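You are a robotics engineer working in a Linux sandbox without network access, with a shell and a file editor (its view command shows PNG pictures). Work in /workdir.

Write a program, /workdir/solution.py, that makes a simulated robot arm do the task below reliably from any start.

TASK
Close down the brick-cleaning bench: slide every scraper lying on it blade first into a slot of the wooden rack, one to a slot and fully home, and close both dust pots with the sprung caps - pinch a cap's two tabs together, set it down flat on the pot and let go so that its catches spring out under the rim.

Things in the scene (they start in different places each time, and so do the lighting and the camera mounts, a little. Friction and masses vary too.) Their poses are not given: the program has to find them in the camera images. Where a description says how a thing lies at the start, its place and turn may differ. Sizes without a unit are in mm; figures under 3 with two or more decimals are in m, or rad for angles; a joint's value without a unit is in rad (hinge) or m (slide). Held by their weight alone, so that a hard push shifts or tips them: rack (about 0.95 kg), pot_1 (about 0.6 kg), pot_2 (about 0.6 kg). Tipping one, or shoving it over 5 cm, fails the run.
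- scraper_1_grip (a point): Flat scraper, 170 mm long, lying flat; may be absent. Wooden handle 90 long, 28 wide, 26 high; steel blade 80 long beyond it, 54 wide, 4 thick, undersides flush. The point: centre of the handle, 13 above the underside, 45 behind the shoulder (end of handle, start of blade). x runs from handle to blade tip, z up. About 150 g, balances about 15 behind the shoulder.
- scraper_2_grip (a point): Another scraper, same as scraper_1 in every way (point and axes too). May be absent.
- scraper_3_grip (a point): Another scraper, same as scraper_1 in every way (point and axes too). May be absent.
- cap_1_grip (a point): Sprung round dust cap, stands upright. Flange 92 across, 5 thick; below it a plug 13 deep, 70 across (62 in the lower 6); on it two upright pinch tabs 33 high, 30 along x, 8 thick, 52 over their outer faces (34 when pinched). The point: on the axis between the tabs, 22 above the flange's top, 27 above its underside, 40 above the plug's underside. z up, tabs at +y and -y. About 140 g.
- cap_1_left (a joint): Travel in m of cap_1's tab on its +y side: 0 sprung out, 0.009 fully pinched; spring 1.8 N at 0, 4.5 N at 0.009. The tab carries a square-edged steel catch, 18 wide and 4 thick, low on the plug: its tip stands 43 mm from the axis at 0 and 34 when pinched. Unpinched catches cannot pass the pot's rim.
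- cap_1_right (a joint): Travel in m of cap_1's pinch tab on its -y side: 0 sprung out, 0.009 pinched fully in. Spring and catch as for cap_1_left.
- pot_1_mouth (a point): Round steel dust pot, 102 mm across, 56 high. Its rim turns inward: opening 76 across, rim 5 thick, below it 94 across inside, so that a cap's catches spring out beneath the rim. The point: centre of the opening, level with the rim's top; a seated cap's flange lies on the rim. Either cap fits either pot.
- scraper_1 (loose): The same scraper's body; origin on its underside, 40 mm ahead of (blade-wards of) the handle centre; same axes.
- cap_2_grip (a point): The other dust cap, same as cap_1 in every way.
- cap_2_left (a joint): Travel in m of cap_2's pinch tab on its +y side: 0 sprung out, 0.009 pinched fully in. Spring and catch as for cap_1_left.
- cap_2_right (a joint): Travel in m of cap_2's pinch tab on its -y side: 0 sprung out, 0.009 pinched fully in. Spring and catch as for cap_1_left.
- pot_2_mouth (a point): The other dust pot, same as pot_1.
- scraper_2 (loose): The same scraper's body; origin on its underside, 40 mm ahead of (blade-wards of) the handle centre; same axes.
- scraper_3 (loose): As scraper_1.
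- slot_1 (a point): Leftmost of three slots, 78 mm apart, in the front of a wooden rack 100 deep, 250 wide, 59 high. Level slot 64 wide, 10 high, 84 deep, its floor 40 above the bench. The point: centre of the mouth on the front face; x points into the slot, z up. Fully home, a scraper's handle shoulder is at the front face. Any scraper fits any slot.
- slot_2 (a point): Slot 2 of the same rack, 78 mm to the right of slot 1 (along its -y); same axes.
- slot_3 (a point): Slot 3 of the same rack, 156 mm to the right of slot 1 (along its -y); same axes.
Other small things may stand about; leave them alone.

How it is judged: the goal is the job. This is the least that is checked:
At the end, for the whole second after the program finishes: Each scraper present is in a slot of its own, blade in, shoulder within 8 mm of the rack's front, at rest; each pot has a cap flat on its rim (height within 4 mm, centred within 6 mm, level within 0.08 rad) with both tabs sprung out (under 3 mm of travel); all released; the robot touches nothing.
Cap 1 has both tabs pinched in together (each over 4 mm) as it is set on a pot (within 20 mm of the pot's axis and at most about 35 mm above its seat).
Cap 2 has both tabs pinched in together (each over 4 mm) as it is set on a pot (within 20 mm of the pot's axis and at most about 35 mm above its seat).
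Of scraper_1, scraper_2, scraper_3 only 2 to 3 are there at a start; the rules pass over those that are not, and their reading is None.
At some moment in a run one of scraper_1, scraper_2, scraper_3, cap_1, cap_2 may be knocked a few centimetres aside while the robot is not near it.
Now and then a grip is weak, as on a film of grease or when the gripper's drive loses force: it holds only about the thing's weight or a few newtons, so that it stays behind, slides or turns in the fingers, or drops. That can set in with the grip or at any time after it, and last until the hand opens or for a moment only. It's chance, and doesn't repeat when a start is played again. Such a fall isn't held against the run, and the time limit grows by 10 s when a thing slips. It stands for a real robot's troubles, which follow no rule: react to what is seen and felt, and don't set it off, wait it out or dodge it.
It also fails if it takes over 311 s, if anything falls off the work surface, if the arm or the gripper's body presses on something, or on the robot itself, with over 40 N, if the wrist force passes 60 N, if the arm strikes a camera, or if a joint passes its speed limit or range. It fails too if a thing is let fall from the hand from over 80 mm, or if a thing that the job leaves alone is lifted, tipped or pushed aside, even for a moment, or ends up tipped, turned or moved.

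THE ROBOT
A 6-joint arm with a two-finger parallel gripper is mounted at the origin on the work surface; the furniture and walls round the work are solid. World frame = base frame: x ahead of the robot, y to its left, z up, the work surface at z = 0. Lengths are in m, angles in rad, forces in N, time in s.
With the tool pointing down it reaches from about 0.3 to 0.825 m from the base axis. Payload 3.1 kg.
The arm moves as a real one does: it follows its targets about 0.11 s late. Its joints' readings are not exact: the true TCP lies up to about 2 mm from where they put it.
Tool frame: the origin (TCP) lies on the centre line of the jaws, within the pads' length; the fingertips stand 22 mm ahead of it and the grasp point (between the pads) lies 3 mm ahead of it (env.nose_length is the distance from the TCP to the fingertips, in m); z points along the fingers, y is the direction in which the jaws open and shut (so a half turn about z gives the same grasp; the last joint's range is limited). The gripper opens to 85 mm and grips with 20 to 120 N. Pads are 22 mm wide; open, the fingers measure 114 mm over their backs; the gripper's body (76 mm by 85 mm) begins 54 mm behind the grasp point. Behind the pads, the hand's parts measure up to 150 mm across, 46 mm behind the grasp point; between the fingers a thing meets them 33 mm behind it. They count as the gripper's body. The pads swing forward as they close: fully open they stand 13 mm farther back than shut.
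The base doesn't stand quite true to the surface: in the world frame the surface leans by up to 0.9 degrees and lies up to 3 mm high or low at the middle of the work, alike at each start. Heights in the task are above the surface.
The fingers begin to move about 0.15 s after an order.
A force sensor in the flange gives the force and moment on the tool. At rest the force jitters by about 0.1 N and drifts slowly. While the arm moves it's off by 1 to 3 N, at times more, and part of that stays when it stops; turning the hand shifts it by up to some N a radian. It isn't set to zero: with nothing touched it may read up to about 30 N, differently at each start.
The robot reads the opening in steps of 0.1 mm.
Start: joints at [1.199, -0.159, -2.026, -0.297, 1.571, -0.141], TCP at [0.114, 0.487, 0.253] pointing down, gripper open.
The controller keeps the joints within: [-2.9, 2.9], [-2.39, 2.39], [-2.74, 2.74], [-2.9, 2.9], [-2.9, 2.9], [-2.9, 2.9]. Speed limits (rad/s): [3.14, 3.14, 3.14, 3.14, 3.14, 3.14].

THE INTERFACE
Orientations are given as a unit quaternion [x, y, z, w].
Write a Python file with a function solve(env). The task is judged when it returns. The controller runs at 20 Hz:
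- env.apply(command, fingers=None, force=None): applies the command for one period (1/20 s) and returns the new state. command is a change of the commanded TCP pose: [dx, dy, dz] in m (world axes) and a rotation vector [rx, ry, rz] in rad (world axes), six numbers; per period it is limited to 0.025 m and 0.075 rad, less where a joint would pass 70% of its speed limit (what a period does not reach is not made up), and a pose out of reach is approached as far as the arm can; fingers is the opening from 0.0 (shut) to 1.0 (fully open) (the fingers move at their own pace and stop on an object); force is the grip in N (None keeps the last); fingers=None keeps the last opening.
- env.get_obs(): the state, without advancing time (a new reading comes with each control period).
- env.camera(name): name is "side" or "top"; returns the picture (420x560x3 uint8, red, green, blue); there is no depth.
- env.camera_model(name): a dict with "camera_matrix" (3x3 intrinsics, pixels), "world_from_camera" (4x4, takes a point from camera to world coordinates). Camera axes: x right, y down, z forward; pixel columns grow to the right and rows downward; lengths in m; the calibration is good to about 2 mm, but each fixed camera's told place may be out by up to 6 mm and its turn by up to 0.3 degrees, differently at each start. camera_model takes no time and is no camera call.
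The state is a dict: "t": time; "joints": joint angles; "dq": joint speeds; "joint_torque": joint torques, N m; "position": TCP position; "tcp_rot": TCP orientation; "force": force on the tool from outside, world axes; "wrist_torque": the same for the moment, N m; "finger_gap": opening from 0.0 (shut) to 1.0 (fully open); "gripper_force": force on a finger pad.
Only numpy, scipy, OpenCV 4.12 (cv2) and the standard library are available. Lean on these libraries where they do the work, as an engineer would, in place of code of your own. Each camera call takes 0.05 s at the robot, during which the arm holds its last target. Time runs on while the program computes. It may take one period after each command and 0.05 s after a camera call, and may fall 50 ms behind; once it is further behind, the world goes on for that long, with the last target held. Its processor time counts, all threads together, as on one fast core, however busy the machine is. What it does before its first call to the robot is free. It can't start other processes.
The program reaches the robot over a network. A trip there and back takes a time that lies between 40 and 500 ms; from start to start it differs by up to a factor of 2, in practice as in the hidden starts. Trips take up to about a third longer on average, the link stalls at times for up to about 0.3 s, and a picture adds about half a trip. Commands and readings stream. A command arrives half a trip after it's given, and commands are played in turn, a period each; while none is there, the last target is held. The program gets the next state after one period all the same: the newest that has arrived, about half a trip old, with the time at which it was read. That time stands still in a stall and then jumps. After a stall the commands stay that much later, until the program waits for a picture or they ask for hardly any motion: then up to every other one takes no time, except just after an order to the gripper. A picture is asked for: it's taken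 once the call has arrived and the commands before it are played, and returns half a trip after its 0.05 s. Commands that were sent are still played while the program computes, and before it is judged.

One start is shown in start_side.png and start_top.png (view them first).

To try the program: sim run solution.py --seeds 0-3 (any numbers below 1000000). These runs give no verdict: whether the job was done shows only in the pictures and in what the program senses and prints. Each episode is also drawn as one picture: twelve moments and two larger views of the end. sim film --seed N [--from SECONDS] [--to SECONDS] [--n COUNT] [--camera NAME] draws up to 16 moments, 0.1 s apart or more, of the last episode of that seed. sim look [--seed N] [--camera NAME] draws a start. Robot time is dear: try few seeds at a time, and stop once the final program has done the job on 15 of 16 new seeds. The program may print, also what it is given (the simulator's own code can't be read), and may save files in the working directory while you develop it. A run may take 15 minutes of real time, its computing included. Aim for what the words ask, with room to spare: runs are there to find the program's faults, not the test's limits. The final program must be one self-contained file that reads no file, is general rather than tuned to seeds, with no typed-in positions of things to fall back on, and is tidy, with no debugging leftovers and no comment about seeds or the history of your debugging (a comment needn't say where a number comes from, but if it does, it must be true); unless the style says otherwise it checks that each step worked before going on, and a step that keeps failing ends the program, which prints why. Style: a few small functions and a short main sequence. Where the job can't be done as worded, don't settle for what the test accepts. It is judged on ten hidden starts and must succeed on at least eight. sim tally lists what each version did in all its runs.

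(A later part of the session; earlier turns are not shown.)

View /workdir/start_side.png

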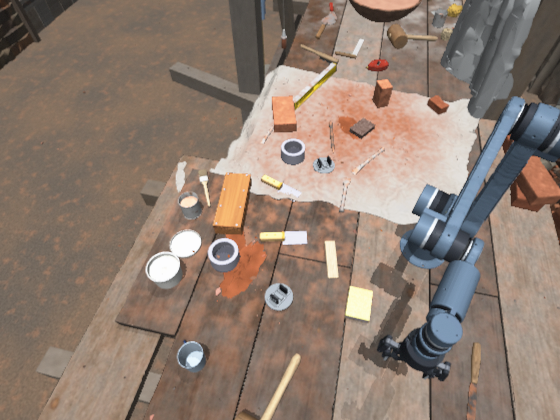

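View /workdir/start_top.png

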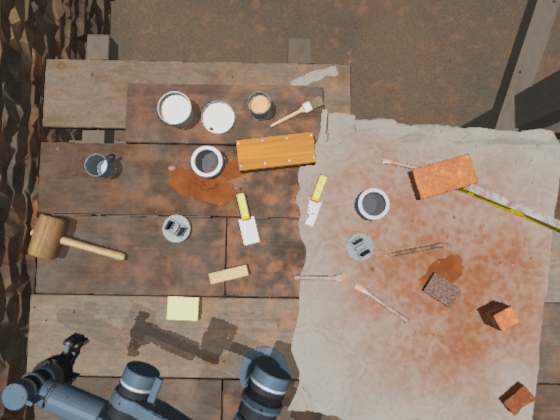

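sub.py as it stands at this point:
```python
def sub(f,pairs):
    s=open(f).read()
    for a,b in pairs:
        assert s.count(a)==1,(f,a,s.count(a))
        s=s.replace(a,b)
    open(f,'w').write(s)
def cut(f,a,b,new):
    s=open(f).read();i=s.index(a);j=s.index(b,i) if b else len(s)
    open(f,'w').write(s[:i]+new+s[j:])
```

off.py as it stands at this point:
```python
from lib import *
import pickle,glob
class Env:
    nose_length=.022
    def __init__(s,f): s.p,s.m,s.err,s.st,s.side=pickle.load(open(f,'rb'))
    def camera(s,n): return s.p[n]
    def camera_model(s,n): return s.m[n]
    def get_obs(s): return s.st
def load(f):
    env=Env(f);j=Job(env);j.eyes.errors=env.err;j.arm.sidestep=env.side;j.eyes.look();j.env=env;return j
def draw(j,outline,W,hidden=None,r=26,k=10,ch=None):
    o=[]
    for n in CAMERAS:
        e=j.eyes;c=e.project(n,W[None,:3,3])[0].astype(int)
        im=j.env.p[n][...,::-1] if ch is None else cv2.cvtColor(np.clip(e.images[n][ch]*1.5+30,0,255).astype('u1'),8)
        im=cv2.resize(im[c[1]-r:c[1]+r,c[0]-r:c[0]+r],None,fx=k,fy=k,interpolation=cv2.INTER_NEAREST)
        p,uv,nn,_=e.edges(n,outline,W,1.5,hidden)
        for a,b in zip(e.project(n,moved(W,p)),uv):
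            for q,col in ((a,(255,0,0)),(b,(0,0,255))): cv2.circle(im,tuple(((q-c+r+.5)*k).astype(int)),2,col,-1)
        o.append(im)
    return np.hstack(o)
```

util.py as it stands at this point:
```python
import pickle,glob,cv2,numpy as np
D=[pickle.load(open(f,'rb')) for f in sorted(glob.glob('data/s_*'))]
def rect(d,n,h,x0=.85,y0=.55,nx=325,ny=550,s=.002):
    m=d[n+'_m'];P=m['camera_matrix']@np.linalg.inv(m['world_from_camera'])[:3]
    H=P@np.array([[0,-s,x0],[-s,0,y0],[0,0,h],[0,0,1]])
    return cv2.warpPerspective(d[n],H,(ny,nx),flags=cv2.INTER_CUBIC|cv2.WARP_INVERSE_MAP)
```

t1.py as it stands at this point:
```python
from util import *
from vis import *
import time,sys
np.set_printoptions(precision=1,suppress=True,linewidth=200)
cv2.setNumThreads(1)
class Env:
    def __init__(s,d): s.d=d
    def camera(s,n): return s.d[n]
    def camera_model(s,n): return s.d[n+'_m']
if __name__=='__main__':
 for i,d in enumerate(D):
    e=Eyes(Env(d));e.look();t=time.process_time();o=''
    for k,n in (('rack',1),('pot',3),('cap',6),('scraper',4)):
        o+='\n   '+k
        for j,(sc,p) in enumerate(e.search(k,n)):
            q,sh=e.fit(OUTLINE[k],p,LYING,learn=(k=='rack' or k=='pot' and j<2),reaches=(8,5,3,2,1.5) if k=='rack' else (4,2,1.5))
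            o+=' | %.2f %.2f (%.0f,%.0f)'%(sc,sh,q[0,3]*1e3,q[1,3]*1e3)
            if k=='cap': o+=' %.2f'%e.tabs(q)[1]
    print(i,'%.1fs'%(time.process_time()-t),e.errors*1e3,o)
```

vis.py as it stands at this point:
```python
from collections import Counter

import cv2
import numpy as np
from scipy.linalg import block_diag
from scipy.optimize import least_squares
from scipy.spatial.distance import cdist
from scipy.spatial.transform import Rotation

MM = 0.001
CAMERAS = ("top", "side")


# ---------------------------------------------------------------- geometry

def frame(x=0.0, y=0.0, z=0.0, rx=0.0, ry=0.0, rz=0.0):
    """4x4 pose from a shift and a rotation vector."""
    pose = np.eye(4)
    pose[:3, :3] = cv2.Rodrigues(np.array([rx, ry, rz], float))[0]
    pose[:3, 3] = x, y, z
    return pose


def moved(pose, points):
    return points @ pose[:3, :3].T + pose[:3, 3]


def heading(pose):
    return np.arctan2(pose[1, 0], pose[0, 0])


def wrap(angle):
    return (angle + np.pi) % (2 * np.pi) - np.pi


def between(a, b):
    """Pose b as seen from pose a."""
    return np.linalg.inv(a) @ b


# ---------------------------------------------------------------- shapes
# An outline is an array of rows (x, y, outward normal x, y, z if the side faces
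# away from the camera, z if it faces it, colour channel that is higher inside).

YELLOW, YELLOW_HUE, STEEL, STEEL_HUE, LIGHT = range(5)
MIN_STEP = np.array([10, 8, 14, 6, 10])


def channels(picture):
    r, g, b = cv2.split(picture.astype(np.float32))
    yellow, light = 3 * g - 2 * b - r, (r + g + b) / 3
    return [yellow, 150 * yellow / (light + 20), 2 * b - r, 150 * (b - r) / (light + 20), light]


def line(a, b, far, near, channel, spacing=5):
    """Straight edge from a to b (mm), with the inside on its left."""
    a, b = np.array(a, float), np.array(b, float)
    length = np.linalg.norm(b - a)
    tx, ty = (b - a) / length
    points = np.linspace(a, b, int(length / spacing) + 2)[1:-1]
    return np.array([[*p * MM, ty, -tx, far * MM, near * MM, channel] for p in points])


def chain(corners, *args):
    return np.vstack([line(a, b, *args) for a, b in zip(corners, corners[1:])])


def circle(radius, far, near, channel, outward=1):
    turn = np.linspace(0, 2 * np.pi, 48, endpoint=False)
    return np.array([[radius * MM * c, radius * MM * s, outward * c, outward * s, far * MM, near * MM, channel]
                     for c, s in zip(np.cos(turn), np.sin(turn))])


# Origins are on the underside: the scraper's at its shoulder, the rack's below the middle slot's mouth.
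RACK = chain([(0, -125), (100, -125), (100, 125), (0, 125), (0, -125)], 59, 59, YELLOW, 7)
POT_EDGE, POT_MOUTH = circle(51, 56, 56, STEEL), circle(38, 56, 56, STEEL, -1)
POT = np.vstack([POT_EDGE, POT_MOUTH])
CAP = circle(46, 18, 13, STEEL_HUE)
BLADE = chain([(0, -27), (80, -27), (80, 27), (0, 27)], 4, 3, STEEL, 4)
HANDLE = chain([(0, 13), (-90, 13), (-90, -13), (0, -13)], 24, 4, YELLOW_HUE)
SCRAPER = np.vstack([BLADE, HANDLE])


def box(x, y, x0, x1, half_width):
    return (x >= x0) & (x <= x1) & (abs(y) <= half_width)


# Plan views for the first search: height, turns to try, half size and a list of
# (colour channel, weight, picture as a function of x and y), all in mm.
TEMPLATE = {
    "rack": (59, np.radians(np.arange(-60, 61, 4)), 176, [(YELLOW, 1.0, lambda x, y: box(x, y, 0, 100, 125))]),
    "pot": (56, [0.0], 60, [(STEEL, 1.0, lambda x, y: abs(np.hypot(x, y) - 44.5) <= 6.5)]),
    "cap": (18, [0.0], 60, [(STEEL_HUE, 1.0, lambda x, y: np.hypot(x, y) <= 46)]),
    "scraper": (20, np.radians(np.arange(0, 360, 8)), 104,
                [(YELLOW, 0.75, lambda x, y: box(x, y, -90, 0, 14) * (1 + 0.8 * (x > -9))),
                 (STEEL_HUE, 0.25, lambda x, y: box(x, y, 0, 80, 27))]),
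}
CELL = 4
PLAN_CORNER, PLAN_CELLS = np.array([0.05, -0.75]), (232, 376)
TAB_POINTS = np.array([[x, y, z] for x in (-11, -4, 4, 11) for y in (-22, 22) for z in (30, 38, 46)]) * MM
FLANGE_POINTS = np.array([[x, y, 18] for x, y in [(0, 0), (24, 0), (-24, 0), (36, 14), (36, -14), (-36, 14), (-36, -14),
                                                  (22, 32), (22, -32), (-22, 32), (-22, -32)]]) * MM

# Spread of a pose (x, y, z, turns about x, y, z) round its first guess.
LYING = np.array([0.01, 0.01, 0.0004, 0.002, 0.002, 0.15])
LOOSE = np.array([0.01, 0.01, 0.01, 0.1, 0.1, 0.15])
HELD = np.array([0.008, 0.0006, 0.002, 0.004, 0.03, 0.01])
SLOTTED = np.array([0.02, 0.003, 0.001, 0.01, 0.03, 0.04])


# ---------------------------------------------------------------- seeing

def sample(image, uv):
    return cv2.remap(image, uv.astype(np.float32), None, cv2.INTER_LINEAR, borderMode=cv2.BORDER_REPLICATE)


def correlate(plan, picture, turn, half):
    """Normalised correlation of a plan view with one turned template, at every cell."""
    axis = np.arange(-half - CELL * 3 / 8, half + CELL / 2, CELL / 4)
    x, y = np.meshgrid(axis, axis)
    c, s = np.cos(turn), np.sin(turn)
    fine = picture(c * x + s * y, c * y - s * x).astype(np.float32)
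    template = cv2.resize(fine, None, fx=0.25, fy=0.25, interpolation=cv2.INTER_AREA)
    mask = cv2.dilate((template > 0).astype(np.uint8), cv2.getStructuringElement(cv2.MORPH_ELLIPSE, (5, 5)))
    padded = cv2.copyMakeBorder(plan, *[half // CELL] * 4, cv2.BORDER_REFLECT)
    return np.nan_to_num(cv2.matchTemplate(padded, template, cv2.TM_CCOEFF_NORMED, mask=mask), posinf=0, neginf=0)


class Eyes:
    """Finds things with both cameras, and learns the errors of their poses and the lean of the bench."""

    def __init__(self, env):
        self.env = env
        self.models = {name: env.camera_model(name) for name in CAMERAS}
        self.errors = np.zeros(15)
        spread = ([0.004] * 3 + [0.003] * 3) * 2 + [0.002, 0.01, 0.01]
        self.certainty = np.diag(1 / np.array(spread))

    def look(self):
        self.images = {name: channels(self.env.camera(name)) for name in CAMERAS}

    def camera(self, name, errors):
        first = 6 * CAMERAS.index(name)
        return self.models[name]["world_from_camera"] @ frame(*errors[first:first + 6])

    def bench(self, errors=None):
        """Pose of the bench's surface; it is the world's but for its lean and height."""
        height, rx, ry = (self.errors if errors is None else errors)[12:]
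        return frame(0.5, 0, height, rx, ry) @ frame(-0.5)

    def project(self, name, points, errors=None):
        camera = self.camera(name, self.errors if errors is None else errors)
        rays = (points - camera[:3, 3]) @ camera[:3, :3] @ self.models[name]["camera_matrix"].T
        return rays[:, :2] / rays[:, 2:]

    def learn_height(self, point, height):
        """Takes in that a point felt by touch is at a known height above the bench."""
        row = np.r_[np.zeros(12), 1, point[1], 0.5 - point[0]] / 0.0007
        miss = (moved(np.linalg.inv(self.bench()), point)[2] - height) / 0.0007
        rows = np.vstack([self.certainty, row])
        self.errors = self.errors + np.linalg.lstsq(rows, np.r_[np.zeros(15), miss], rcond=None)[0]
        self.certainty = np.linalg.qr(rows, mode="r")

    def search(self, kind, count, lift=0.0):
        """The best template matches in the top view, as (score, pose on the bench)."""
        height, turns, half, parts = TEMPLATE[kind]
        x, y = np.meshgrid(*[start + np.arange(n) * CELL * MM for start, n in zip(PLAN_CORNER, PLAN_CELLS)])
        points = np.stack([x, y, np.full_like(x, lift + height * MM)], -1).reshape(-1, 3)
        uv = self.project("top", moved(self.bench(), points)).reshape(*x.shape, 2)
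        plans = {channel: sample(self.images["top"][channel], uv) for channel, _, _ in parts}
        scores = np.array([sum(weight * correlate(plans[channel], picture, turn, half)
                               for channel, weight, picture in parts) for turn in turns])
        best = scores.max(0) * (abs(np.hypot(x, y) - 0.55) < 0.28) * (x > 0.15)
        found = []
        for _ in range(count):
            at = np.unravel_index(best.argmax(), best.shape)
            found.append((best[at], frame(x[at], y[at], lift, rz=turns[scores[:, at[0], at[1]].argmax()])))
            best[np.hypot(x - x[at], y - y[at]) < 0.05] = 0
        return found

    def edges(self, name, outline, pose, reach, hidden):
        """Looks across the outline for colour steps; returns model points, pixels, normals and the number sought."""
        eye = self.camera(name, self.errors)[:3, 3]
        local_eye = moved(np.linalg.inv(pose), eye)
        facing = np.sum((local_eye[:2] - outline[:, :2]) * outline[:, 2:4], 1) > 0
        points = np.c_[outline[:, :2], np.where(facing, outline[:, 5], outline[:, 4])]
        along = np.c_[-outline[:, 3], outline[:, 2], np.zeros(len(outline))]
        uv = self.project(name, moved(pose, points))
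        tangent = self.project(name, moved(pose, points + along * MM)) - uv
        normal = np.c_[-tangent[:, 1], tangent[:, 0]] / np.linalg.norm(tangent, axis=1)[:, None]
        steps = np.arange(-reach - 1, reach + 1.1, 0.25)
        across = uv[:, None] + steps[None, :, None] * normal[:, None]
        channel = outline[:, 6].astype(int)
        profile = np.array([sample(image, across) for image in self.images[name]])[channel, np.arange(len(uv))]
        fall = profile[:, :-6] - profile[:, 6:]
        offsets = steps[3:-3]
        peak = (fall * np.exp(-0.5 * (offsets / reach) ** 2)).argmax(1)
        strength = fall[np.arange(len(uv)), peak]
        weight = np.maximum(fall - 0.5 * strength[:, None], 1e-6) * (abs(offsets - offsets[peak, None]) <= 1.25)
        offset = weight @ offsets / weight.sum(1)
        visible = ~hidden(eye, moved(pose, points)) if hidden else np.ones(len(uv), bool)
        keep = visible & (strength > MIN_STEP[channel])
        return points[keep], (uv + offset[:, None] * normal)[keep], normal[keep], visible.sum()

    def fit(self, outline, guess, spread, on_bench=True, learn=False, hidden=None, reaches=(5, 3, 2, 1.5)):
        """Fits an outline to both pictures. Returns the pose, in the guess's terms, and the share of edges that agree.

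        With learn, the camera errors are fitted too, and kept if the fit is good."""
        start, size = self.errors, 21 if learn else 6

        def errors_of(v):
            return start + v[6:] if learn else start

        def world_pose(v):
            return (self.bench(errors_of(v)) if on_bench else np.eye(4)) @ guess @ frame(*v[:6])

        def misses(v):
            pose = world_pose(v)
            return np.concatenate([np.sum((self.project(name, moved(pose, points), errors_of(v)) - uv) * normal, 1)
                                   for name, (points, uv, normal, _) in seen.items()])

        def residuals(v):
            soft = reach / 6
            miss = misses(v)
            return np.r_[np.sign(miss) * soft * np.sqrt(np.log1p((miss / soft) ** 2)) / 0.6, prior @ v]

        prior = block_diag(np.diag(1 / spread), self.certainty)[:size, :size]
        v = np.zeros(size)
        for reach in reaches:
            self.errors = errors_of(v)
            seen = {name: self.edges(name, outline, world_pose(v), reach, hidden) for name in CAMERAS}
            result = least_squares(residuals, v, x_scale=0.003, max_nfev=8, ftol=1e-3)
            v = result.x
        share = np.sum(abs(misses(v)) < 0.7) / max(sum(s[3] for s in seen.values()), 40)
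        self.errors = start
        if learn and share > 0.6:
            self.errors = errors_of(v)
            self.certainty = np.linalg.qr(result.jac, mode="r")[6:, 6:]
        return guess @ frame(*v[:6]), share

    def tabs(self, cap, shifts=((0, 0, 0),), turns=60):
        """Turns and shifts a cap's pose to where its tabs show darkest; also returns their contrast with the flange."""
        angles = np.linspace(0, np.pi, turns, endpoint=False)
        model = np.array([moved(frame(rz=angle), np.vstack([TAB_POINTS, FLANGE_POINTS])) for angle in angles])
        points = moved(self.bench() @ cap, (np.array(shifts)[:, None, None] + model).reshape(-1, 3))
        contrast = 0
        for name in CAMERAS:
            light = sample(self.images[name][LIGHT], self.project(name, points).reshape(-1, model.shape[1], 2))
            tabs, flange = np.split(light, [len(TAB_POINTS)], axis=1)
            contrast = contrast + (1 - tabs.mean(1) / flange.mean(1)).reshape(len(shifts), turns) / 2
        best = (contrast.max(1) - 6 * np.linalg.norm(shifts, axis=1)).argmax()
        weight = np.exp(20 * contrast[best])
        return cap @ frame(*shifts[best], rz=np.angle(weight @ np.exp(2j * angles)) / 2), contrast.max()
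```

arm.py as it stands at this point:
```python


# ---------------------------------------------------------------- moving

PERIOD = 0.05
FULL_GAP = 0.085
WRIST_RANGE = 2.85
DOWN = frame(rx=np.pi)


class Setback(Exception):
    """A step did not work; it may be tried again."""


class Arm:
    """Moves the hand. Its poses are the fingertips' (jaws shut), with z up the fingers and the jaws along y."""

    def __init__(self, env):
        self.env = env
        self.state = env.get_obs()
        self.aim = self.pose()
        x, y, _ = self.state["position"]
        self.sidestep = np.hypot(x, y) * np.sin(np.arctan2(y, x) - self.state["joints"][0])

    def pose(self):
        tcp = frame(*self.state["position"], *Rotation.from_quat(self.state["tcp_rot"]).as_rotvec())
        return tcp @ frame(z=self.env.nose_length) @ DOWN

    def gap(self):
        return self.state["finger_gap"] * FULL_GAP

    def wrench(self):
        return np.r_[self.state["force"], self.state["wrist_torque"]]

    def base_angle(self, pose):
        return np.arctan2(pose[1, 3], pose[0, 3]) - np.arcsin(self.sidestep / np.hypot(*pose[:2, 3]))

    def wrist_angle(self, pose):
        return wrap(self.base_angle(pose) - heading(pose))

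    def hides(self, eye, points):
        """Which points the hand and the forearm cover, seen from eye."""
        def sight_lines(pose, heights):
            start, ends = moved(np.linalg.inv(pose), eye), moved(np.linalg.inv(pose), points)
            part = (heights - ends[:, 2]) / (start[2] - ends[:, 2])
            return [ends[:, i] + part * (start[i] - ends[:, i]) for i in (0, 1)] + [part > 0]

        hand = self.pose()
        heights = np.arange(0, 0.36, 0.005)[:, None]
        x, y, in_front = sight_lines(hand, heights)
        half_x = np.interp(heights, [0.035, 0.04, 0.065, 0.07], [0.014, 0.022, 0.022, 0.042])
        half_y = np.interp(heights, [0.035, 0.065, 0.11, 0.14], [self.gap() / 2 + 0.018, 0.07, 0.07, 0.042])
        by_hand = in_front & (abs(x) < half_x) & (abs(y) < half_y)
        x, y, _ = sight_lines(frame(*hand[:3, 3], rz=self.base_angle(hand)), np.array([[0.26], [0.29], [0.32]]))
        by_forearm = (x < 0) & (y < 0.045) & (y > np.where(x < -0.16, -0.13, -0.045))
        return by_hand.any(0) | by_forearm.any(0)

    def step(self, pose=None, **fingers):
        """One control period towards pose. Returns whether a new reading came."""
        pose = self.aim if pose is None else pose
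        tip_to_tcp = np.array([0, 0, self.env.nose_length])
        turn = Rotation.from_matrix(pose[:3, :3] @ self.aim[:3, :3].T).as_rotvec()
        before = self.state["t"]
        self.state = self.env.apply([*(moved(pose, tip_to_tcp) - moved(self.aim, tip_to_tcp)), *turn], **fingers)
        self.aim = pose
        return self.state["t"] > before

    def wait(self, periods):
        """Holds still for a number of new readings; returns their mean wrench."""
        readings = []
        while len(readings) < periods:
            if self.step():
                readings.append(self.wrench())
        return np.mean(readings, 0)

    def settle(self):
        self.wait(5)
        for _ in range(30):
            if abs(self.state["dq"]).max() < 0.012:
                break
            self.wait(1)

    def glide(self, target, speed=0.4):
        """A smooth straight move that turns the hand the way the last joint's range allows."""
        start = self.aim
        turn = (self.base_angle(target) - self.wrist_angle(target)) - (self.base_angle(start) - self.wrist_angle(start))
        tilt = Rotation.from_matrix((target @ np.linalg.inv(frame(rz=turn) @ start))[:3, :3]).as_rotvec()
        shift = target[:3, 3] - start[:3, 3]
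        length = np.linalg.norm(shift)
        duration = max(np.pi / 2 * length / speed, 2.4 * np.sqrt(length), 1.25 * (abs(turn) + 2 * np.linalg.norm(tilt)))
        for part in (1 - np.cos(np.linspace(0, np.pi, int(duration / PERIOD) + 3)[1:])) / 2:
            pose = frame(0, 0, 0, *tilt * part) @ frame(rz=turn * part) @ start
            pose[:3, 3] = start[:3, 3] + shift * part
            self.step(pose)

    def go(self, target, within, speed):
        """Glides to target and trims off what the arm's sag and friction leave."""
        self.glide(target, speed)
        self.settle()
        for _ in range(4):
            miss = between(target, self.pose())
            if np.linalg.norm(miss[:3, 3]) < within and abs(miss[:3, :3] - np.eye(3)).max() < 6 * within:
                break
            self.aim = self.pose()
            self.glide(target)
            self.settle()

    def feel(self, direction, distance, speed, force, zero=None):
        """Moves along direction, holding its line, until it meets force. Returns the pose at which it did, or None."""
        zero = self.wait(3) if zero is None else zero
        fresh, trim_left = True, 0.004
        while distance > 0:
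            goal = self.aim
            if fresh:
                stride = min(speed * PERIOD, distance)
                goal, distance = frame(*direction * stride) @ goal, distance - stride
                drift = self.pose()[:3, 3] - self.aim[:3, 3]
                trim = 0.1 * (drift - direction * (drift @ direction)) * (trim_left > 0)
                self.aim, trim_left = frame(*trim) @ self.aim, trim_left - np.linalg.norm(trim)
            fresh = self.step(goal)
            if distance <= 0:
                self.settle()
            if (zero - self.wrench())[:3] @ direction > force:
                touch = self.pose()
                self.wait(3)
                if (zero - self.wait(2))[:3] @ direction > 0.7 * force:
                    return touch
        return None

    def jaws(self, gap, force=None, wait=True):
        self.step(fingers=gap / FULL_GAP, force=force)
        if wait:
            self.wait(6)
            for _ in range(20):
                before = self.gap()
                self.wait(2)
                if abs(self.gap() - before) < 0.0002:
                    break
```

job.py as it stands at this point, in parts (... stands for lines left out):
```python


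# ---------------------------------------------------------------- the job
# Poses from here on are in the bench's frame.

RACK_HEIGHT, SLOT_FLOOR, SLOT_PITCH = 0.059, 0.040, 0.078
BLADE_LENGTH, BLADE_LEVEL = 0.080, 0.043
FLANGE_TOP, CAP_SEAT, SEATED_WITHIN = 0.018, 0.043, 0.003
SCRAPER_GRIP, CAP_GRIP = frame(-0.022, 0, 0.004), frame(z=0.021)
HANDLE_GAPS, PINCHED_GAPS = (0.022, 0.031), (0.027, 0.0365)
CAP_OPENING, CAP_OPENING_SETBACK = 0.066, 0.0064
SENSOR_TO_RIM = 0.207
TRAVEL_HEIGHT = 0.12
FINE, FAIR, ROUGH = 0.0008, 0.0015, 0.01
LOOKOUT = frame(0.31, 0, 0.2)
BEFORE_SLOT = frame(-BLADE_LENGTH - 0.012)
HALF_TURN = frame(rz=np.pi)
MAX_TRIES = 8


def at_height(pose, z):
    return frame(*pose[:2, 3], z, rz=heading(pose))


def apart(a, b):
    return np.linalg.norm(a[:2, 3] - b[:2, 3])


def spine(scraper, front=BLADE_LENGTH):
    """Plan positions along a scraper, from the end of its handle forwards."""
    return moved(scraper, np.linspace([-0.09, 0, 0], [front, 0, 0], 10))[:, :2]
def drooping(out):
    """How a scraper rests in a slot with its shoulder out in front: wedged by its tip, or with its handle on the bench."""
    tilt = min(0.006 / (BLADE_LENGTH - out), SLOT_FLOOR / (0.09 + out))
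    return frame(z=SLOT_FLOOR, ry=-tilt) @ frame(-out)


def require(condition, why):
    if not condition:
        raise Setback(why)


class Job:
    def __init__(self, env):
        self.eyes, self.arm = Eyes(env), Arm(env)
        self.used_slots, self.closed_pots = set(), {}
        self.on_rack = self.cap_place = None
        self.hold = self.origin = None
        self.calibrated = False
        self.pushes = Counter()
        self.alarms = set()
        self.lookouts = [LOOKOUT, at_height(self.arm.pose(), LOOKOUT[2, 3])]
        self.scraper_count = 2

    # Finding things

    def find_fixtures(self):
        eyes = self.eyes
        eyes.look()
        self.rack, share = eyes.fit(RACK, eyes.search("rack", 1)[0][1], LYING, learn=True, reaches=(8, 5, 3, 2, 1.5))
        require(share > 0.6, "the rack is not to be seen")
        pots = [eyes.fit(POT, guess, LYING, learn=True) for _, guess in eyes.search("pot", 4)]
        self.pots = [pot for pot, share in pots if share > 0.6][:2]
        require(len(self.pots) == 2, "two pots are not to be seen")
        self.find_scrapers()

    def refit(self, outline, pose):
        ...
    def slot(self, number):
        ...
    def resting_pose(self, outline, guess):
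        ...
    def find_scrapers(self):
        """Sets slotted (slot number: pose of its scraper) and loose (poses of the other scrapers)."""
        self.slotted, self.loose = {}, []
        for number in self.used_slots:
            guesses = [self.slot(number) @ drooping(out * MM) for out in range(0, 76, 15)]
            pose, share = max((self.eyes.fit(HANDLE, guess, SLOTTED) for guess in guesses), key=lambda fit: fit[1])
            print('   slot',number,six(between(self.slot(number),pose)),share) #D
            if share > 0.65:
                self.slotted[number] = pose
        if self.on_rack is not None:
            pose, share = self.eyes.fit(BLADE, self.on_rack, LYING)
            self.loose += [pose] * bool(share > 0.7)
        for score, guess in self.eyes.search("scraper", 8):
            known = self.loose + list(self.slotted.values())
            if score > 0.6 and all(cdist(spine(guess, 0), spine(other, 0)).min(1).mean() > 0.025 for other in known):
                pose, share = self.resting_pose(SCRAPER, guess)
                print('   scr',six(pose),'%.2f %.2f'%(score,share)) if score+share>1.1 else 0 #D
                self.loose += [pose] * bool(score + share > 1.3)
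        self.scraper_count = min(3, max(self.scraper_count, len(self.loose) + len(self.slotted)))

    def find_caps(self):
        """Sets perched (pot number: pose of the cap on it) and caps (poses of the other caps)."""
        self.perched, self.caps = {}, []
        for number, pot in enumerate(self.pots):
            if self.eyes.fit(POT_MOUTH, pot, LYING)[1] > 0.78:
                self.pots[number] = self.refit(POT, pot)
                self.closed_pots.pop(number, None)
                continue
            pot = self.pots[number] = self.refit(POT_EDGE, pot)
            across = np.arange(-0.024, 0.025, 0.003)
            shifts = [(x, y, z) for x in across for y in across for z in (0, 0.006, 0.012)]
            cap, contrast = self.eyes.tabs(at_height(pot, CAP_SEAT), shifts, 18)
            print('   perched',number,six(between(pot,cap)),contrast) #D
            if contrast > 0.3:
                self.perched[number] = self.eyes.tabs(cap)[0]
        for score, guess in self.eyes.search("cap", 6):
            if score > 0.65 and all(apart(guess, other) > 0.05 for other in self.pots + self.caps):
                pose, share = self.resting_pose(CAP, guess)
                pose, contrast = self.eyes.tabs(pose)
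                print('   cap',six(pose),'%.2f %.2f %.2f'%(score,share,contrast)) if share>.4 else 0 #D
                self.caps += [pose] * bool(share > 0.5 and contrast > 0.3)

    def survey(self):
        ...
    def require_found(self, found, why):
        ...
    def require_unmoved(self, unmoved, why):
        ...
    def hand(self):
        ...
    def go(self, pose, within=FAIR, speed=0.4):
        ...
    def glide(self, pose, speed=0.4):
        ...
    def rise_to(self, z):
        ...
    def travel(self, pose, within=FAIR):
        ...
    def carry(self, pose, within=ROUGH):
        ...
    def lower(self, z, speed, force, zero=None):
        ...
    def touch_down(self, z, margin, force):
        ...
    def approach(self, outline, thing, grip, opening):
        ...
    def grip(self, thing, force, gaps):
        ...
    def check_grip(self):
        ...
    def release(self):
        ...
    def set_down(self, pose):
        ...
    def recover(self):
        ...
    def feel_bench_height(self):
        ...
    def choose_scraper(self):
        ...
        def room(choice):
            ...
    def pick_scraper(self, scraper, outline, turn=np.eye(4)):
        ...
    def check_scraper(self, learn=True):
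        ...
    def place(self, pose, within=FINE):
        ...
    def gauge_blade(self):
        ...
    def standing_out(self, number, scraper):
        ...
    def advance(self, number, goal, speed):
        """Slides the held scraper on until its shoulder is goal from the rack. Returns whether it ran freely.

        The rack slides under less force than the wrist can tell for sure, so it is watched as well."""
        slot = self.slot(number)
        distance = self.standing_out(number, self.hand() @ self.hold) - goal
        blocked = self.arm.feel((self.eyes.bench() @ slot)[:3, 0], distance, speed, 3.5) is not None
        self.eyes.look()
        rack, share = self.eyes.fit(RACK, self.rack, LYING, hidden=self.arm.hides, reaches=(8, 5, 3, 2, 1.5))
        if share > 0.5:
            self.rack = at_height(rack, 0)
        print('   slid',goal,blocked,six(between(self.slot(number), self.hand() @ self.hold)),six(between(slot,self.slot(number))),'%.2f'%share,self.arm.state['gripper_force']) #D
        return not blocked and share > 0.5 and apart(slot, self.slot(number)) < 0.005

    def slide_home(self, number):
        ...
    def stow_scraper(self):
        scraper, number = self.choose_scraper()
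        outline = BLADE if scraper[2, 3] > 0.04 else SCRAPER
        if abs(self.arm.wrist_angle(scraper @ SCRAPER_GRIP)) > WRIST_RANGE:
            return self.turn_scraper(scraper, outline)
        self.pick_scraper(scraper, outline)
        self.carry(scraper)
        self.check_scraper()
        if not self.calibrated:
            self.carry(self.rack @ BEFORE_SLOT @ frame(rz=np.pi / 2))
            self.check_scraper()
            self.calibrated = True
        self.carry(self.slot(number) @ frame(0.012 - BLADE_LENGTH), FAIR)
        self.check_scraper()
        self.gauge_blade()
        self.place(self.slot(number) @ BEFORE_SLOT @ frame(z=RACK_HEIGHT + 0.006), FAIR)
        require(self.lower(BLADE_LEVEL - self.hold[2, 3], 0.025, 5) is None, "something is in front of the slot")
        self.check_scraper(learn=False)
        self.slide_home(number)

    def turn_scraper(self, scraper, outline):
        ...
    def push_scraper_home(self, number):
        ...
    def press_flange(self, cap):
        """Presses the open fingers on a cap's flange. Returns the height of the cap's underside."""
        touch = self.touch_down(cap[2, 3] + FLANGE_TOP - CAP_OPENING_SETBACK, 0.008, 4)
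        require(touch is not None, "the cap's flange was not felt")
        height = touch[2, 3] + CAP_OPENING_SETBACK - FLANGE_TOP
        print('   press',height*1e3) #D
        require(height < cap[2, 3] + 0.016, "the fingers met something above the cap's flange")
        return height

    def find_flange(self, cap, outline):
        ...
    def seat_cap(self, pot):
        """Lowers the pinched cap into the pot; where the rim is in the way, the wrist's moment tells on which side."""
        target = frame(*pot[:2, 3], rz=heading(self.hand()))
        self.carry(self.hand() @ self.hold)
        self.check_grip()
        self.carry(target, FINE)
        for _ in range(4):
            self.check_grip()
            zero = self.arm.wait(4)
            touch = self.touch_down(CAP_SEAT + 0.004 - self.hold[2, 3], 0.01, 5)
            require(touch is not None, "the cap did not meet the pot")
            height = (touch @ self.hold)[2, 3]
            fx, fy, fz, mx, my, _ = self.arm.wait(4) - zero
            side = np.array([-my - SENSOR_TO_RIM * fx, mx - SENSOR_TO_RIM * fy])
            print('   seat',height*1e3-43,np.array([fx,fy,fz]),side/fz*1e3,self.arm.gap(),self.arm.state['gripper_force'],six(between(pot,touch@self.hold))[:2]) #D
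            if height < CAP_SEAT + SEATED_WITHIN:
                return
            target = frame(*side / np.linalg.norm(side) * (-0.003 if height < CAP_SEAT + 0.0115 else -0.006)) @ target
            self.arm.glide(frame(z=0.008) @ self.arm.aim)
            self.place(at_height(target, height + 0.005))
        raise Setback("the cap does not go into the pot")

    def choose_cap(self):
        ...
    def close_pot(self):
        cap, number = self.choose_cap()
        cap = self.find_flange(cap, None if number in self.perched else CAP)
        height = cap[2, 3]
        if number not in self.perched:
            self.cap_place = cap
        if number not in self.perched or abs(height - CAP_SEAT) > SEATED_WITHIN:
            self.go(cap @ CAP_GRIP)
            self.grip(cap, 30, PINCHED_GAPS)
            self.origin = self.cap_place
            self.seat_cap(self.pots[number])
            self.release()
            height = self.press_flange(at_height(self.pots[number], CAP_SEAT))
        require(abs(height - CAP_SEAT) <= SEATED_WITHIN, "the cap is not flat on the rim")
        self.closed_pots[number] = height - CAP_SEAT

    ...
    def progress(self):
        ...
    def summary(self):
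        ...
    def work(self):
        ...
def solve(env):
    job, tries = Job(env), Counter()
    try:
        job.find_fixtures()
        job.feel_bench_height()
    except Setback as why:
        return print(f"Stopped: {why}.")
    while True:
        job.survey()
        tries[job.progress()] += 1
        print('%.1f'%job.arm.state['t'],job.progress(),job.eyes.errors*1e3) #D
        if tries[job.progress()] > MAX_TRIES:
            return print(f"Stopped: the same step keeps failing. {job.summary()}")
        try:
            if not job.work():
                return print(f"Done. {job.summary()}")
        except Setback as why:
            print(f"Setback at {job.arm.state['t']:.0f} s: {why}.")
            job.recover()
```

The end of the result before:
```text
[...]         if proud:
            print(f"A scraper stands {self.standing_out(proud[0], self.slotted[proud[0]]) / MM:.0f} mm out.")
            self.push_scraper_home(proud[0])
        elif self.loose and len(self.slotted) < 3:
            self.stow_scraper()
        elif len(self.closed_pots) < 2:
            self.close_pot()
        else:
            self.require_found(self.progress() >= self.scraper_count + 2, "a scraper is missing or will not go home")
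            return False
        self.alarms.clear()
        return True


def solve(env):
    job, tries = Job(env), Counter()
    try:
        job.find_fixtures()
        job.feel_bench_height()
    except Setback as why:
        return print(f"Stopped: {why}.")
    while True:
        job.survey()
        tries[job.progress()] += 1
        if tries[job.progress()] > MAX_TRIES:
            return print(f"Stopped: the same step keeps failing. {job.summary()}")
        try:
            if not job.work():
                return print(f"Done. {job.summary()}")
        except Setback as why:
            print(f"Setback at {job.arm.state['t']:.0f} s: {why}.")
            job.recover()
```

```bash
cd /workdir; python3 - <<'E'
from sub import *
sub('vis.py',[
("from collections import Counter\n",'''"""Closes down the brick-cleaning bench: scrapers into the rack, sprung caps onto the dust pots.

The arm steps back and surveys the bench, does the one thing that the survey calls for, and surveys again,
so whatever was knocked, dropped or left short is simply found anew. Outlines of the things are fitted to both
cameras at once; sights of a scraper in the hand and touches of known heights tie the cameras to the arm.
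"""
from collections import Counter
'''),
("count, lift=0.0)","count)"),("lift + height * MM","height * MM"),("y[at], lift, rz","y[at], rz"),
('''CELL = 4
PLAN_CORNER, PLAN_CELLS = np.array([0.05, -0.75]), (232, 376)
''','''CELL = 4  # mm
PLAN_CORNER, PLAN_CELLS = (0.05, -0.75), (232, 376)  # the plan view covers the arm's reach
REACH = 0.27, 0.83

# Places on a cap that show dark, and places that show light.
'''),
("        best = scores.max(0) * (abs(np.hypot(x, y) - 0.55) < 0.28) * (x > 0.15)\n","        best = scores.max(0) * (np.hypot(x, y) > REACH[0]) * (np.hypot(x, y) < REACH[1]) * (x > 0.15)\n"),
('''        self.errors = np.zeros(15)
        spread = ([0.004] * 3 + [0.003] * 3) * 2 + [0.002, 0.01, 0.01]
        self.certainty = np.diag(1 / np.array(spread))
''','''        self.errors = np.zeros(15)  # shift and turn of each camera, then the bench's height and lean
        spread = ([0.004] * 3 + [0.003] * 3) * 2 + [0.002, 0.01, 0.01]
        self.certainty = np.diag(1 / np.array(spread))  # square root of the errors' information matrix
'''),
("With learn, the camera errors are fitted too, and kept if the fit is good.","Each pass looks for edges within its reach, in pixels. With learn, the errors of the cameras and the bench\n        are fitted too, and kept if the fit is good."),
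("def channels(picture):\n","def channels(picture):\n    \"\"\"Colour measures in the order above; the hues are the ones that shade hardly changes.\"\"\"\n"),
("reaches=(5, 3, 2, 1.5)):","reaches=NEAR):"),
("SLOTTED = np.array([0.02, 0.003, 0.001, 0.01, 0.03, 0.04])\n","SLOTTED = np.array([0.02, 0.003, 0.001, 0.01, 0.03, 0.04])\nNEAR, WIDE = (5, 3, 2, 1.5), (8, 5, 3, 2, 1.5)\n"),
])
sub('arm.py',[
("        self.aim = self.pose()\n        x, y, _","        self.aim = self.pose()  # where the commands given so far should bring the hand\n        x, y, _"),
("self.state[\"joints\"][0])\n","self.state[\"joints\"][0])  # of the wrist\n"),
("    def wrist_angle(self, pose):\n","    def wrist_angle(self, pose):\n        \"\"\"The angle that the last joint needs for pose.\"\"\"\n"),
("    def jaws(self, gap, force=None, wait=True):\n","    def jaws(self, gap, force=None, wait=True):\n        \"\"\"Orders an opening and, with wait, stays until the fingers have stopped.\"\"\"\n"),
("WRIST_RANGE = 2.85\nDOWN = frame(rx=np.pi)\n\n\nclass Setback(Exception):\n    \"\"\"A step did not work; it may be tried again.\"\"\"\n","WRIST_RANGE = 2.85\nDOWN = frame(rx=np.pi)\n"),
])
cut('job.py','RACK_HEIGHT, SLOT_FLOOR','def at_height','''RACK_HEIGHT, SLOT_FLOOR, SLOT_PITCH = 0.059, 0.040, 0.078
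BLADE_LENGTH, BLADE_LEVEL = 0.080, 0.043  # the level is the underside's, with the blade in the middle of a slot
FLANGE_TOP, CAP_SEAT, SEATED_WITHIN = 0.018, 0.043, 0.003  # the seat is the height of a seated cap's underside
SCRAPER_GRIP, CAP_GRIP = frame(-0.022, 0, 0.004), frame(z=0.021)
HANDLE_GAPS, PINCHED_GAPS = (0.022, 0.031), (0.030, 0.0365)  # what the jaws read in a good grip
CAP_OPENING, TIP_LIFT = 0.066, 0.0064  # at this opening the fingertips stand so much higher than when shut
SENSOR_TO_RIM = 0.207  # from the force sensor down to where a held cap meets the rim
TRAVEL_HEIGHT = 0.12
FINE, FAIR, ROUGH = 0.0008, 0.0015, 0.01  # how near a move must come to its goal
LOOKOUT = frame(0.31, 0, 0.2)  # with the hand here, the arm hides little from the cameras
BEFORE_SLOT = frame(-BLADE_LENGTH - 0.012)
HALF_TURN = frame(rz=np.pi)
MAX_TRIES = 8


class Setback(Exception):
    """A step did not work; it may be tried again."""


''')
cut('job.py','class Job:','    # Finding things','''class Job:
    """What is known of the bench, and the steps of the work."""

    def __init__(self, env):
        self.eyes, self.arm = Eyes(env), Arm(env)
        self.lookouts = [LOOKOUT, at_height(self.arm.pose(), LOOKOUT[2, 3])]
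        self.calibrated = False
        self.scraper_count = 2
        self.used_slots, self.pushes = set(), Counter()
        self.closed_pots = {}  # pot number: felt height of its cap above the seat
        self.hold = None  # pose of the held thing in the hand
        self.origin = None  # where the held thing is to be put down if a step fails
        self.on_rack = None  # where a scraper was laid on the rack
        self.cap_place = None  # where a cap was last taken from the bench
        self.alarms = set()

''')
s=open('job.py').read().replace('CAP_OPENING_SETBACK','TIP_LIFT').replace('reaches=(8, 5, 3, 2, 1.5)','reaches=WIDE')
open('job.py','w').write(s)
sub('job.py',[
('''        self.carry(target, FINE)
''','''        self.carry(target, FINE)
        self.origin = at_height(target, CAP_SEAT)
'''),
('''        raise Setback("the cap does not go''','''        self.origin = self.cap_place
        raise Setback("the cap does not go'''),
("            self.origin = self.cap_place\n            self.seat_cap","            self.seat_cap"),
("            self.loose += [pose] * bool(share > 0.7)\n","            if share > 0.7:\n                self.loose.append(pose)\n"),
("                self.loose += [pose] * bool(score + share > 1.3)\n","                if score + share > 1.3:\n                    self.loose.append(pose)\n"),
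("                self.caps += [pose] * bool(share > 0.5 and contrast > 0.3)\n","                if share > 0.5 and contrast > 0.3:\n                    self.caps.append(pose)\n"),
('''"""How a scraper rests in a slot with its shoulder out in front: wedged by its tip, or with its handle on the bench."""''','''"""How a scraper rests in a slot when it stands out: wedged by its tip, or with its handle on the bench."""'''),
('''        return print(f"Stopped: {why}.")''','''        print(f"Stopped: {why}.")
        return'''),
('''            return print(f"Stopped: the same step keeps failing. {job.summary()}")''','''            print(f"Stopped: the same step keeps failing. {job.summary()}")
            return'''),
('''                return print(f"Done. {job.summary()}")''','''                print(f"Done. {job.summary()}")
                return'''),
('''            return self.turn_scraper(scraper, outline)
''','''            self.turn_scraper(scraper, outline)
            return
'''),
("        if not self.calibrated:\n","        if not self.calibrated:  # a sight at right angles ties down the other direction too\n"),
])
E
cat > build.sh <<'E'
cat vis.py arm.py job.py | grep -v '#D$' > solution.py; cat vis.py arm.py job.py dbg.py > dev.py; cp dev.py lib.py
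E
sh build.sh; awk 'length>120' solution.py; wc -l solution.py; python3 -m pyflakes solution.py
cat > t5.py <<'E'
from off import *
from util import D
from t1 import Env as E1
T=[];C=[]
for d in D:
    e=Eyes(E1(d));e.look()
    r=e.fit(RACK,e.search('rack',1)[0][1],LYING,learn=True,reaches=WIDE)[0]
    for s,p in e.search('pot',2): e.fit(POT,p,LYING,learn=True)
    for s,p in e.search('cap',2):
        p,c=e.tabs(e.fit(CAP,p,LYING)[0]);C.append(c)
        x,y=np.meshgrid(np.arange(-.06,.06,.0008),np.arange(-.06,.06,.0008))
        uv=e.project('top',moved(e.bench()@p,np.stack([x,-y,x*0+.035],-1).reshape(-1,3))).reshape(*x.shape,2)
        T.append(sample(d['top'],uv)[...,::-1])
print(min(C));cv2.imwrite('a.png',np.vstack([np.hstack(T[i:i+8]) for i in range(0,48,8)]))
E
python3 t5.py
```

View /workdir/a.png

```text
874 solution.py
0.45832592
```

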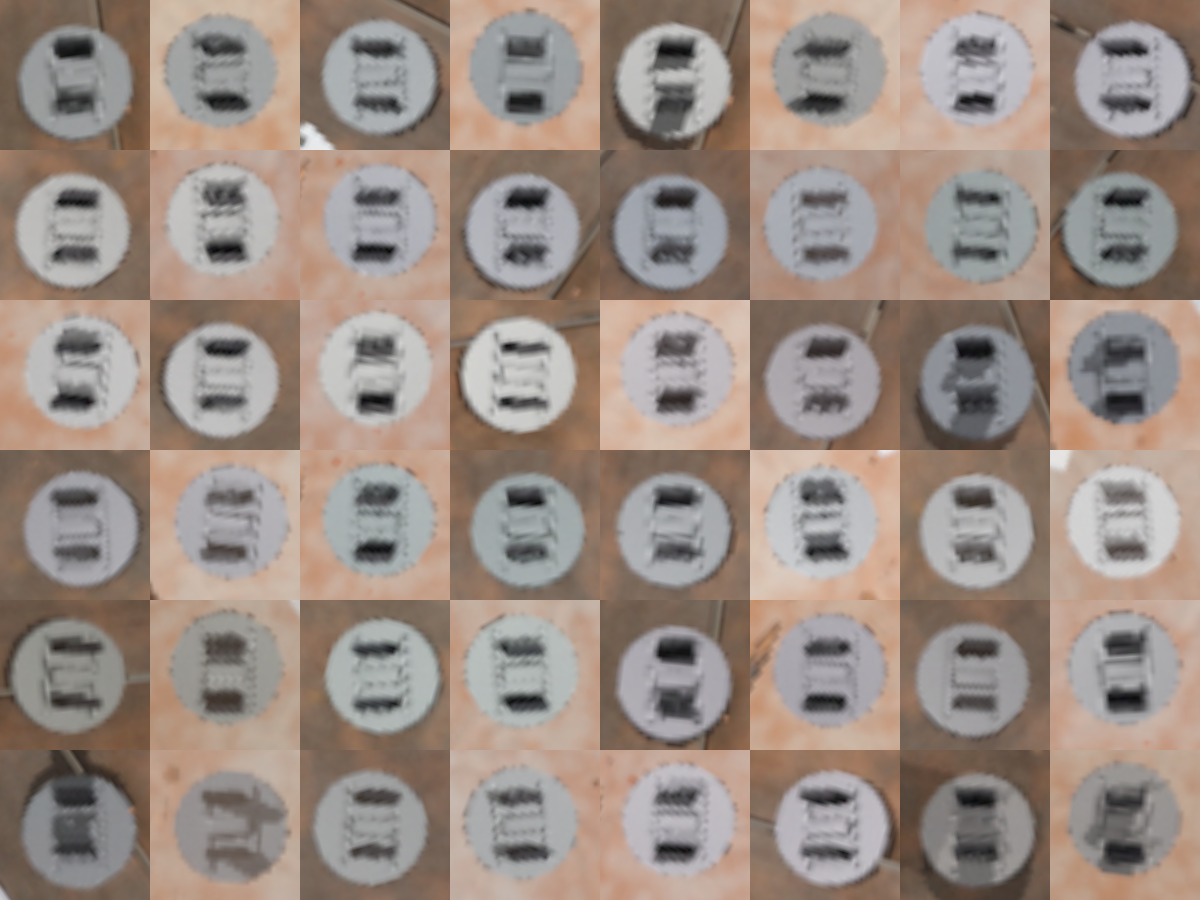

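```bash
cd /workdir; cat > inj.py <<'E'

_s=Job.touch_down;N=Counter()
def s(self,z,m,f):
    if f==5:
        N['s']+=1
        if N['s']==1: print('INJ drop cap on pot');self.glide(frame(-.003,.004)@self.hand());self.arm.jaws(.066);self.arm.jaws(0);self.check_grip()
        if len(self.closed_pots)==1 and not N['w']: N['w']=1;print('INJ tabs let out');self.arm.jaws(.046);self.check_grip()
    return _s(self,z,m,f)
Job.touch_down=s
E
cat dev.py inj.py > devi.py; sim run devi.py --seeds 8,20 > ri.txt; grep -v '^       \(scr\|cap\|held\|slid\|hover\) ' ri.txt
```

```text
seed 8: ran (182.37 s, 16.56 s of it while the program computed)
  peaks (forces smoothed over 0.04 s; joint_speed as a share of its limit): {'wrist_N': 16.98, 'joint_speed': 0.51}
  printed:
    11.6 0 [ 2.1 -0.1 -4.1  0.4  2.1 -0.4 -0.3  1.1 -2.6 -1.2 -1.4  1.2  1.2 -2.9  8.3]
       grip 0.027152224824355975 41.79933786392212 [-22.1   0.1  -2.9]
    Setback at 21 s: the grip is weak.
    24.1 0 [ 2.1 -0.1 -4.1  0.4  2.1 -0.4 -0.3  1.1 -2.6 -1.2 -1.4  1.2  1.2 -2.9  8.3]
       grip 0.026164871194379394 89.26039695739746 [-22.3   0.7  -4.4]
    40.1 0 [ 2.1 -0.1 -4.1  0.4  2.1 -0.4 -0.3  1.1 -2.6 -1.2 -1.4  1.2  1.2 -2.9  8.3]
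       grip 0.026164871194379394 88.87038230895996 [21.9  0.2 -3.4]
       gauge -0.015581709801898436
       slot 1 [  0.1  -2.5  40.2  -2.8 -82.2  11.4] 0.9512195121951219
    72.2 1 [-0.1  0.3 -3.2  0.1  0.6 -0.6 -0.8  2.9 -1.5 -2.4 -1.3  1.2  1.4  0.8  8.9]
       grip 0.026288290398126465 89.76484179496765 [21.8  0.4 -3.5]
       gauge 0.039560757765705334
       slot 1 [  0.1  -2.9  40.3  -2.9 -83.5  11.4] 0.9878048780487805
       slot -1 [  1.4  -0.7  40.2  -2.1 -73.8  -5.6] 0.975609756097561
    100.9 2 [-0.7  0.3 -2.7 -0.1 -0.2 -0.1 -0.7  3.1 -1.7 -3.5 -1.5  2.3  1.2  2.4  8.5]
       press 2.63436870414889
       grip 0.03159531615925059 33.89669895172119 [  0.7   0.5 -21.1]
    INJ drop cap on pot
    Setback at 117 s: the jaws are 29 mm apart.
       slot 1 [ -0.1  -2.9  40.2  -2.4 -85.6   6.7] 0.9878048780487805
       slot -1 [  1.6  -0.7  40.2  -2.  -76.4  -7.1] 0.9634146341463414
       perched 0 [  0.   -0.   43.    0.    0.  150.7] 0.63457954
    122.9 2 [-0.7  0.3 -2.1 -0.1 -0.2 -0.  -0.9  4.  -2.6 -2.7 -1.2  2.   2.2 -1.  13.6]
       press 43.53273255741495
       slot 1 [ -0.   -2.8  40.3  -2.4 -85.3   7.1] 0.9512195121951219
       slot -1 [  1.5  -0.7  40.2  -1.9 -77.4  -7.2] 0.9634146341463414
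       perched 0 [  0.    0.   43.    0.    0.  145.8] 0.6475588
    134.0 3 [-0.7  0.3 -2.1 -0.1 -0.2 -0.  -0.9  4.  -2.6 -2.7 -1.2  2.   2.2 -1.  13.6]
       press -1.814075273743259
       grip 0.03134847775175644 33.280590176582336 [ -1.5   0.6 -24.7]
    INJ tabs let out
    Setback at 150 s: the jaws are 46 mm apart.
       slot 1 [  0.1  -2.9  40.3  -2.9 -80.7  13. ] 1.0
       slot -1 [  1.7  -0.7  40.2  -2.  -75.3  -6.1] 0.975609756097561
       perched 0 [  0.   -0.   43.    0.    0.  145.6] 0.6481409
       perched 1 [  -0.    -3.    43.     0.     0.  1388.3] 0.6545109
    157.3 3 [-0.9  0.4 -1.7 -0.   0.   0.1 -0.9  4.4 -3.4 -2.3 -1.2  1.8  1.4 -3.5 10.7]
       press 54.14654201695014
       grip 0.031101639344262296 33.68855953216553 [ -0.9  -0.6 -22.7]
       seat 2.315386936677001 [-1.8 -1.  11.6] [-14.6  -3.3] 0.031101639344262296 36.07052206993103 [1.1 0.4]
       press 42.95790629816956
       slot 1 [ -0.2  -3.   40.3  -2.8 -83.7   9.9] 0.9878048780487805
       slot -1 [  1.5  -0.6  40.3  -1.9 -84.7  -4.4] 0.9634146341463414
       perched 0 [ -0.    0.   43.    0.    0.  143.9] 0.6482755
       perched 1 [  -3.     0.    43.     0.     0.  1370.9] 0.64042723
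    179.0 4 [-0.9  0.4 -1.7 -0.   0.   0.1 -0.9  4.4 -3.4 -2.3 -1.2  1.8  1.4 -3.5 10.7]
    Done. Shoulders from the rack: [0.2, -1.5] mm, of 2. Caps above their seats: [0.5, -0.0] mm.
seed 20: ran (263.18 s, 17.33 s of it while the program computed)
  peaks (forces smoothed over 0.04 s; joint_speed as a share of its limit): {'wrist_N': 26.25, 'joint_speed': 0.45}
  printed:
    12.9 0 [-0.3 -2.  -1.9  1.1  0.3 -0.2  3.  -0.3 -0.3  0.4  1.5  0.9  0.9  1.2  3. ]
       grip 0.026288290398126465 89.36707465230938 [21.1 -1.1 -4.1]
       gauge -1.6336147000194923
       slot 1 [ -0.3   0.4  40.2   3.1 -74.   -2. ] 0.9878048780487805
    48.4 1 [-3.7 -0.8 -0.9  0.2 -2.1 -0.1  3.7  2.6 -0.9 -1.7  1.4  1.6  1.1  5.2  2.9]
       grip 0.02604145199063232 92.04203367233276 [22.3  0.8 -3.6]
       gauge 3.3105302148636815
       slot 1 [ -0.2   0.1  40.    2.9 -81.3   0.6] 0.9146341463414634
       slot -1 [  2.6  -0.5  40.4  -2.1 -77.6  -4.6] 0.9878048780487805
    80.3 2 [-4.  -1.1 -0.2  0.2 -1.9  0.4  4.   1.9 -0.9 -2.   1.2  1.3  1.2  4.6  3.7]
       press 3.3821444813555632
       grip 0.031471896955503516 32.06459820270538 [ -2.   -1.7 -25.2]
    INJ drop cap on pot
    Setback at 97 s: the jaws are -0 mm apart.
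       slot 1 [ -0.3   0.5  40.2   2.9 -74.9   1.1] 0.9512195121951219
       slot -1 [  2.9  -0.5  40.3  -2.2 -79.9  -3.4] 0.9878048780487805
       perched 0 [    0.      0.     43.      0.      0.  -1514.5] 0.47186387
    100.2 2 [-3.8 -1.   0.4  0.2 -2.   0.5  3.4  2.7 -1.3 -1.2  1.7  0.9  2.4  1.8 11.6]
       press 54.28876813718349
       grip 0.033816861826697894 27.84094361588359 [ -0.6  -0.6 -23.1]
       seat 10.84389066662088 [-1.  -0.5  7.7] [33.3 11. ] 0.032212412177985955 28.70185395819135 [ 0.5 -0.7]
       seat 8.088439010555796 [-0.8 -0.5  7.8] [32.4  4.9] 0.031471896955503516 29.075600422656862 [-2.5 -1.2]
       seat 6.836253104875105 [-1.   1.7 10. ] [38.2  4. ] 0.03134847775175644 30.411218404769897 [-5.  -0.8]
       seat 6.242726203713659 [-1.5  1.1  9.9] [32.2 -2.6] 0.031225058548009374 31.382564306259155 [-8.8 -1.6]
    Setback at 132 s: the cap does not go into the pot.
       slot 1 [ -0.6   0.5  40.1   3.  -75.5  -2.4] 0.926829268292683
       slot -1 [  2.5  -0.4  40.3  -2.2 -79.6  -5.3] 0.9878048780487805
    143.1 2 [-3.8 -1.   0.4  0.2 -2.   0.5  3.4  2.7 -1.3 -1.2  1.7  0.9  2.4  1.8 11.6]
       press 0.29681893730091125
       grip 0.03159531615925059 33.20309221744537 [ -1.1  -1.  -22. ]
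       seat 0.5805583621006036 [-1.8  1.3 12.8] [-12.8   8.4] 0.03159531615925059 33.520429730415344 [ 0.3 -1.5]
       press 43.760090409062926
       slot 1 [ -0.2   0.5  40.2   3.1 -75.6  -3.2] 0.9634146341463414
       slot -1 [  2.5  -0.5  40.3  -2.1 -80.4  -7. ] 0.9878048780487805
       perched 0 [  -0.     0.    43.     0.     0.  1532.6] 0.48094022
    166.2 3 [-3.8 -1.   0.4  0.2 -2.   0.5  3.3  2.7 -1.3 -1.2  1.7  0.9  2.5  1.7 11.9]
       press -3.3119838886266697
       grip 0.03159531615925059 33.15755903720856 [ -1.    0.2 -20.7]
    INJ tabs let out
    Setback at 184 s: the jaws are 46 mm apart.
       slot 1 [ -0.3  -0.1  40.    0.2 -80.5   2.6] 0.926829268292683
       slot -1 [  2.7  -0.5  40.3  -2.1 -79.4  -5. ] 0.9878048780487805
       perched 0 [  -0.    0.   43.    0.    0. 1532.] 0.48063198
       perched 1 [   0.     0.    43.     0.     0.  -671.5] 0.6527836
    190.7 3 [-4.  -1.1  1.3  0.3 -1.8  0.8  3.   3.7 -2.2 -0.5  2.   0.6  1.4 -3.1  8.9]
       press 53.18924833050254
       grip 0.032212412177985955 30.795636121183634 [ -1.5   2.3 -18.4]
       seat 14.924776340054152 [-2.6 -1.3 10.5] [24.7 25.1] 0.032212412177985955 31.71750571578741 [0.4 1.1]
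       seat 10.153973388775036 [1.2 0.5 5.8] [-33.7 -27.6] 0.03171873536299766 28.816273501652176 [-3.3 -4.8]
       seat 7.361142433038303 [-0.7 -0.6  9.3] [-23.9 -19.6] 0.031471896955503516 30.38351833820343 [-0.  -2.6]
       seat 6.933002750872355 [-2.  -1.2 11.2] [-16.6 -33.4] 0.031471896955503516 31.659343242645264 [-0.  -1.7]
    Setback at 222 s: the cap does not go into the pot.
       slot 1 [ -0.8   0.4  40.1  -0.1 -74.9   1.1] 0.9634146341463414
       slot -1 [  2.9  -0.3  40.3  -2.2 -80.5  -4.1] 0.9878048780487805
       perched 0 [  -0.     0.    43.     0.     0.  1531.3] 0.4823871
    234.6 3 [-4.  -1.1  1.3  0.3 -1.8  0.8  3.   3.7 -2.2 -0.5  2.   0.6  1.4 -3.1  8.9]
       press -0.5634205333473128
       grip 0.031471896955503516 32.367348074913025 [ -0.7  -2.3 -24.5]
       seat 0.1400894808501576 [-1.3 -1.7 10.6] [-20.8   3.5] 0.031471896955503516 32.723153829574585 [ 1.3 -0.4]
       press 42.803470231053176
       slot 1 [ -0.4  -0.5  40.    0.3 -85.6   3.9] 0.8414634146341463
       slot -1 [  2.6  -0.5  40.3  -2.3 -79.6  -3.7] 0.9878048780487805
       perched 0 [  -0.     0.    43.     0.     0.  1532.5] 0.48396087
       perched 1 [   0.    -0.    43.     0.     0.  -690.5] 0.64746976
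    259.8 4 [-4.1 -1.1  1.4  0.3 -1.7  0.8  3.   3.8 -2.3 -0.5  2.   0.6  1.3 -3.6  8.6]
    Done. Shoulders from the rack: [0.4, -2.6] mm, of 2. Caps above their seats: [0.8, -0.2] mm.
seed 8 drawn, picture: /workdir/pics/film_43_8.png
seed 20 drawn, picture: /workdir/pics/film_43_20.png
2 run
```

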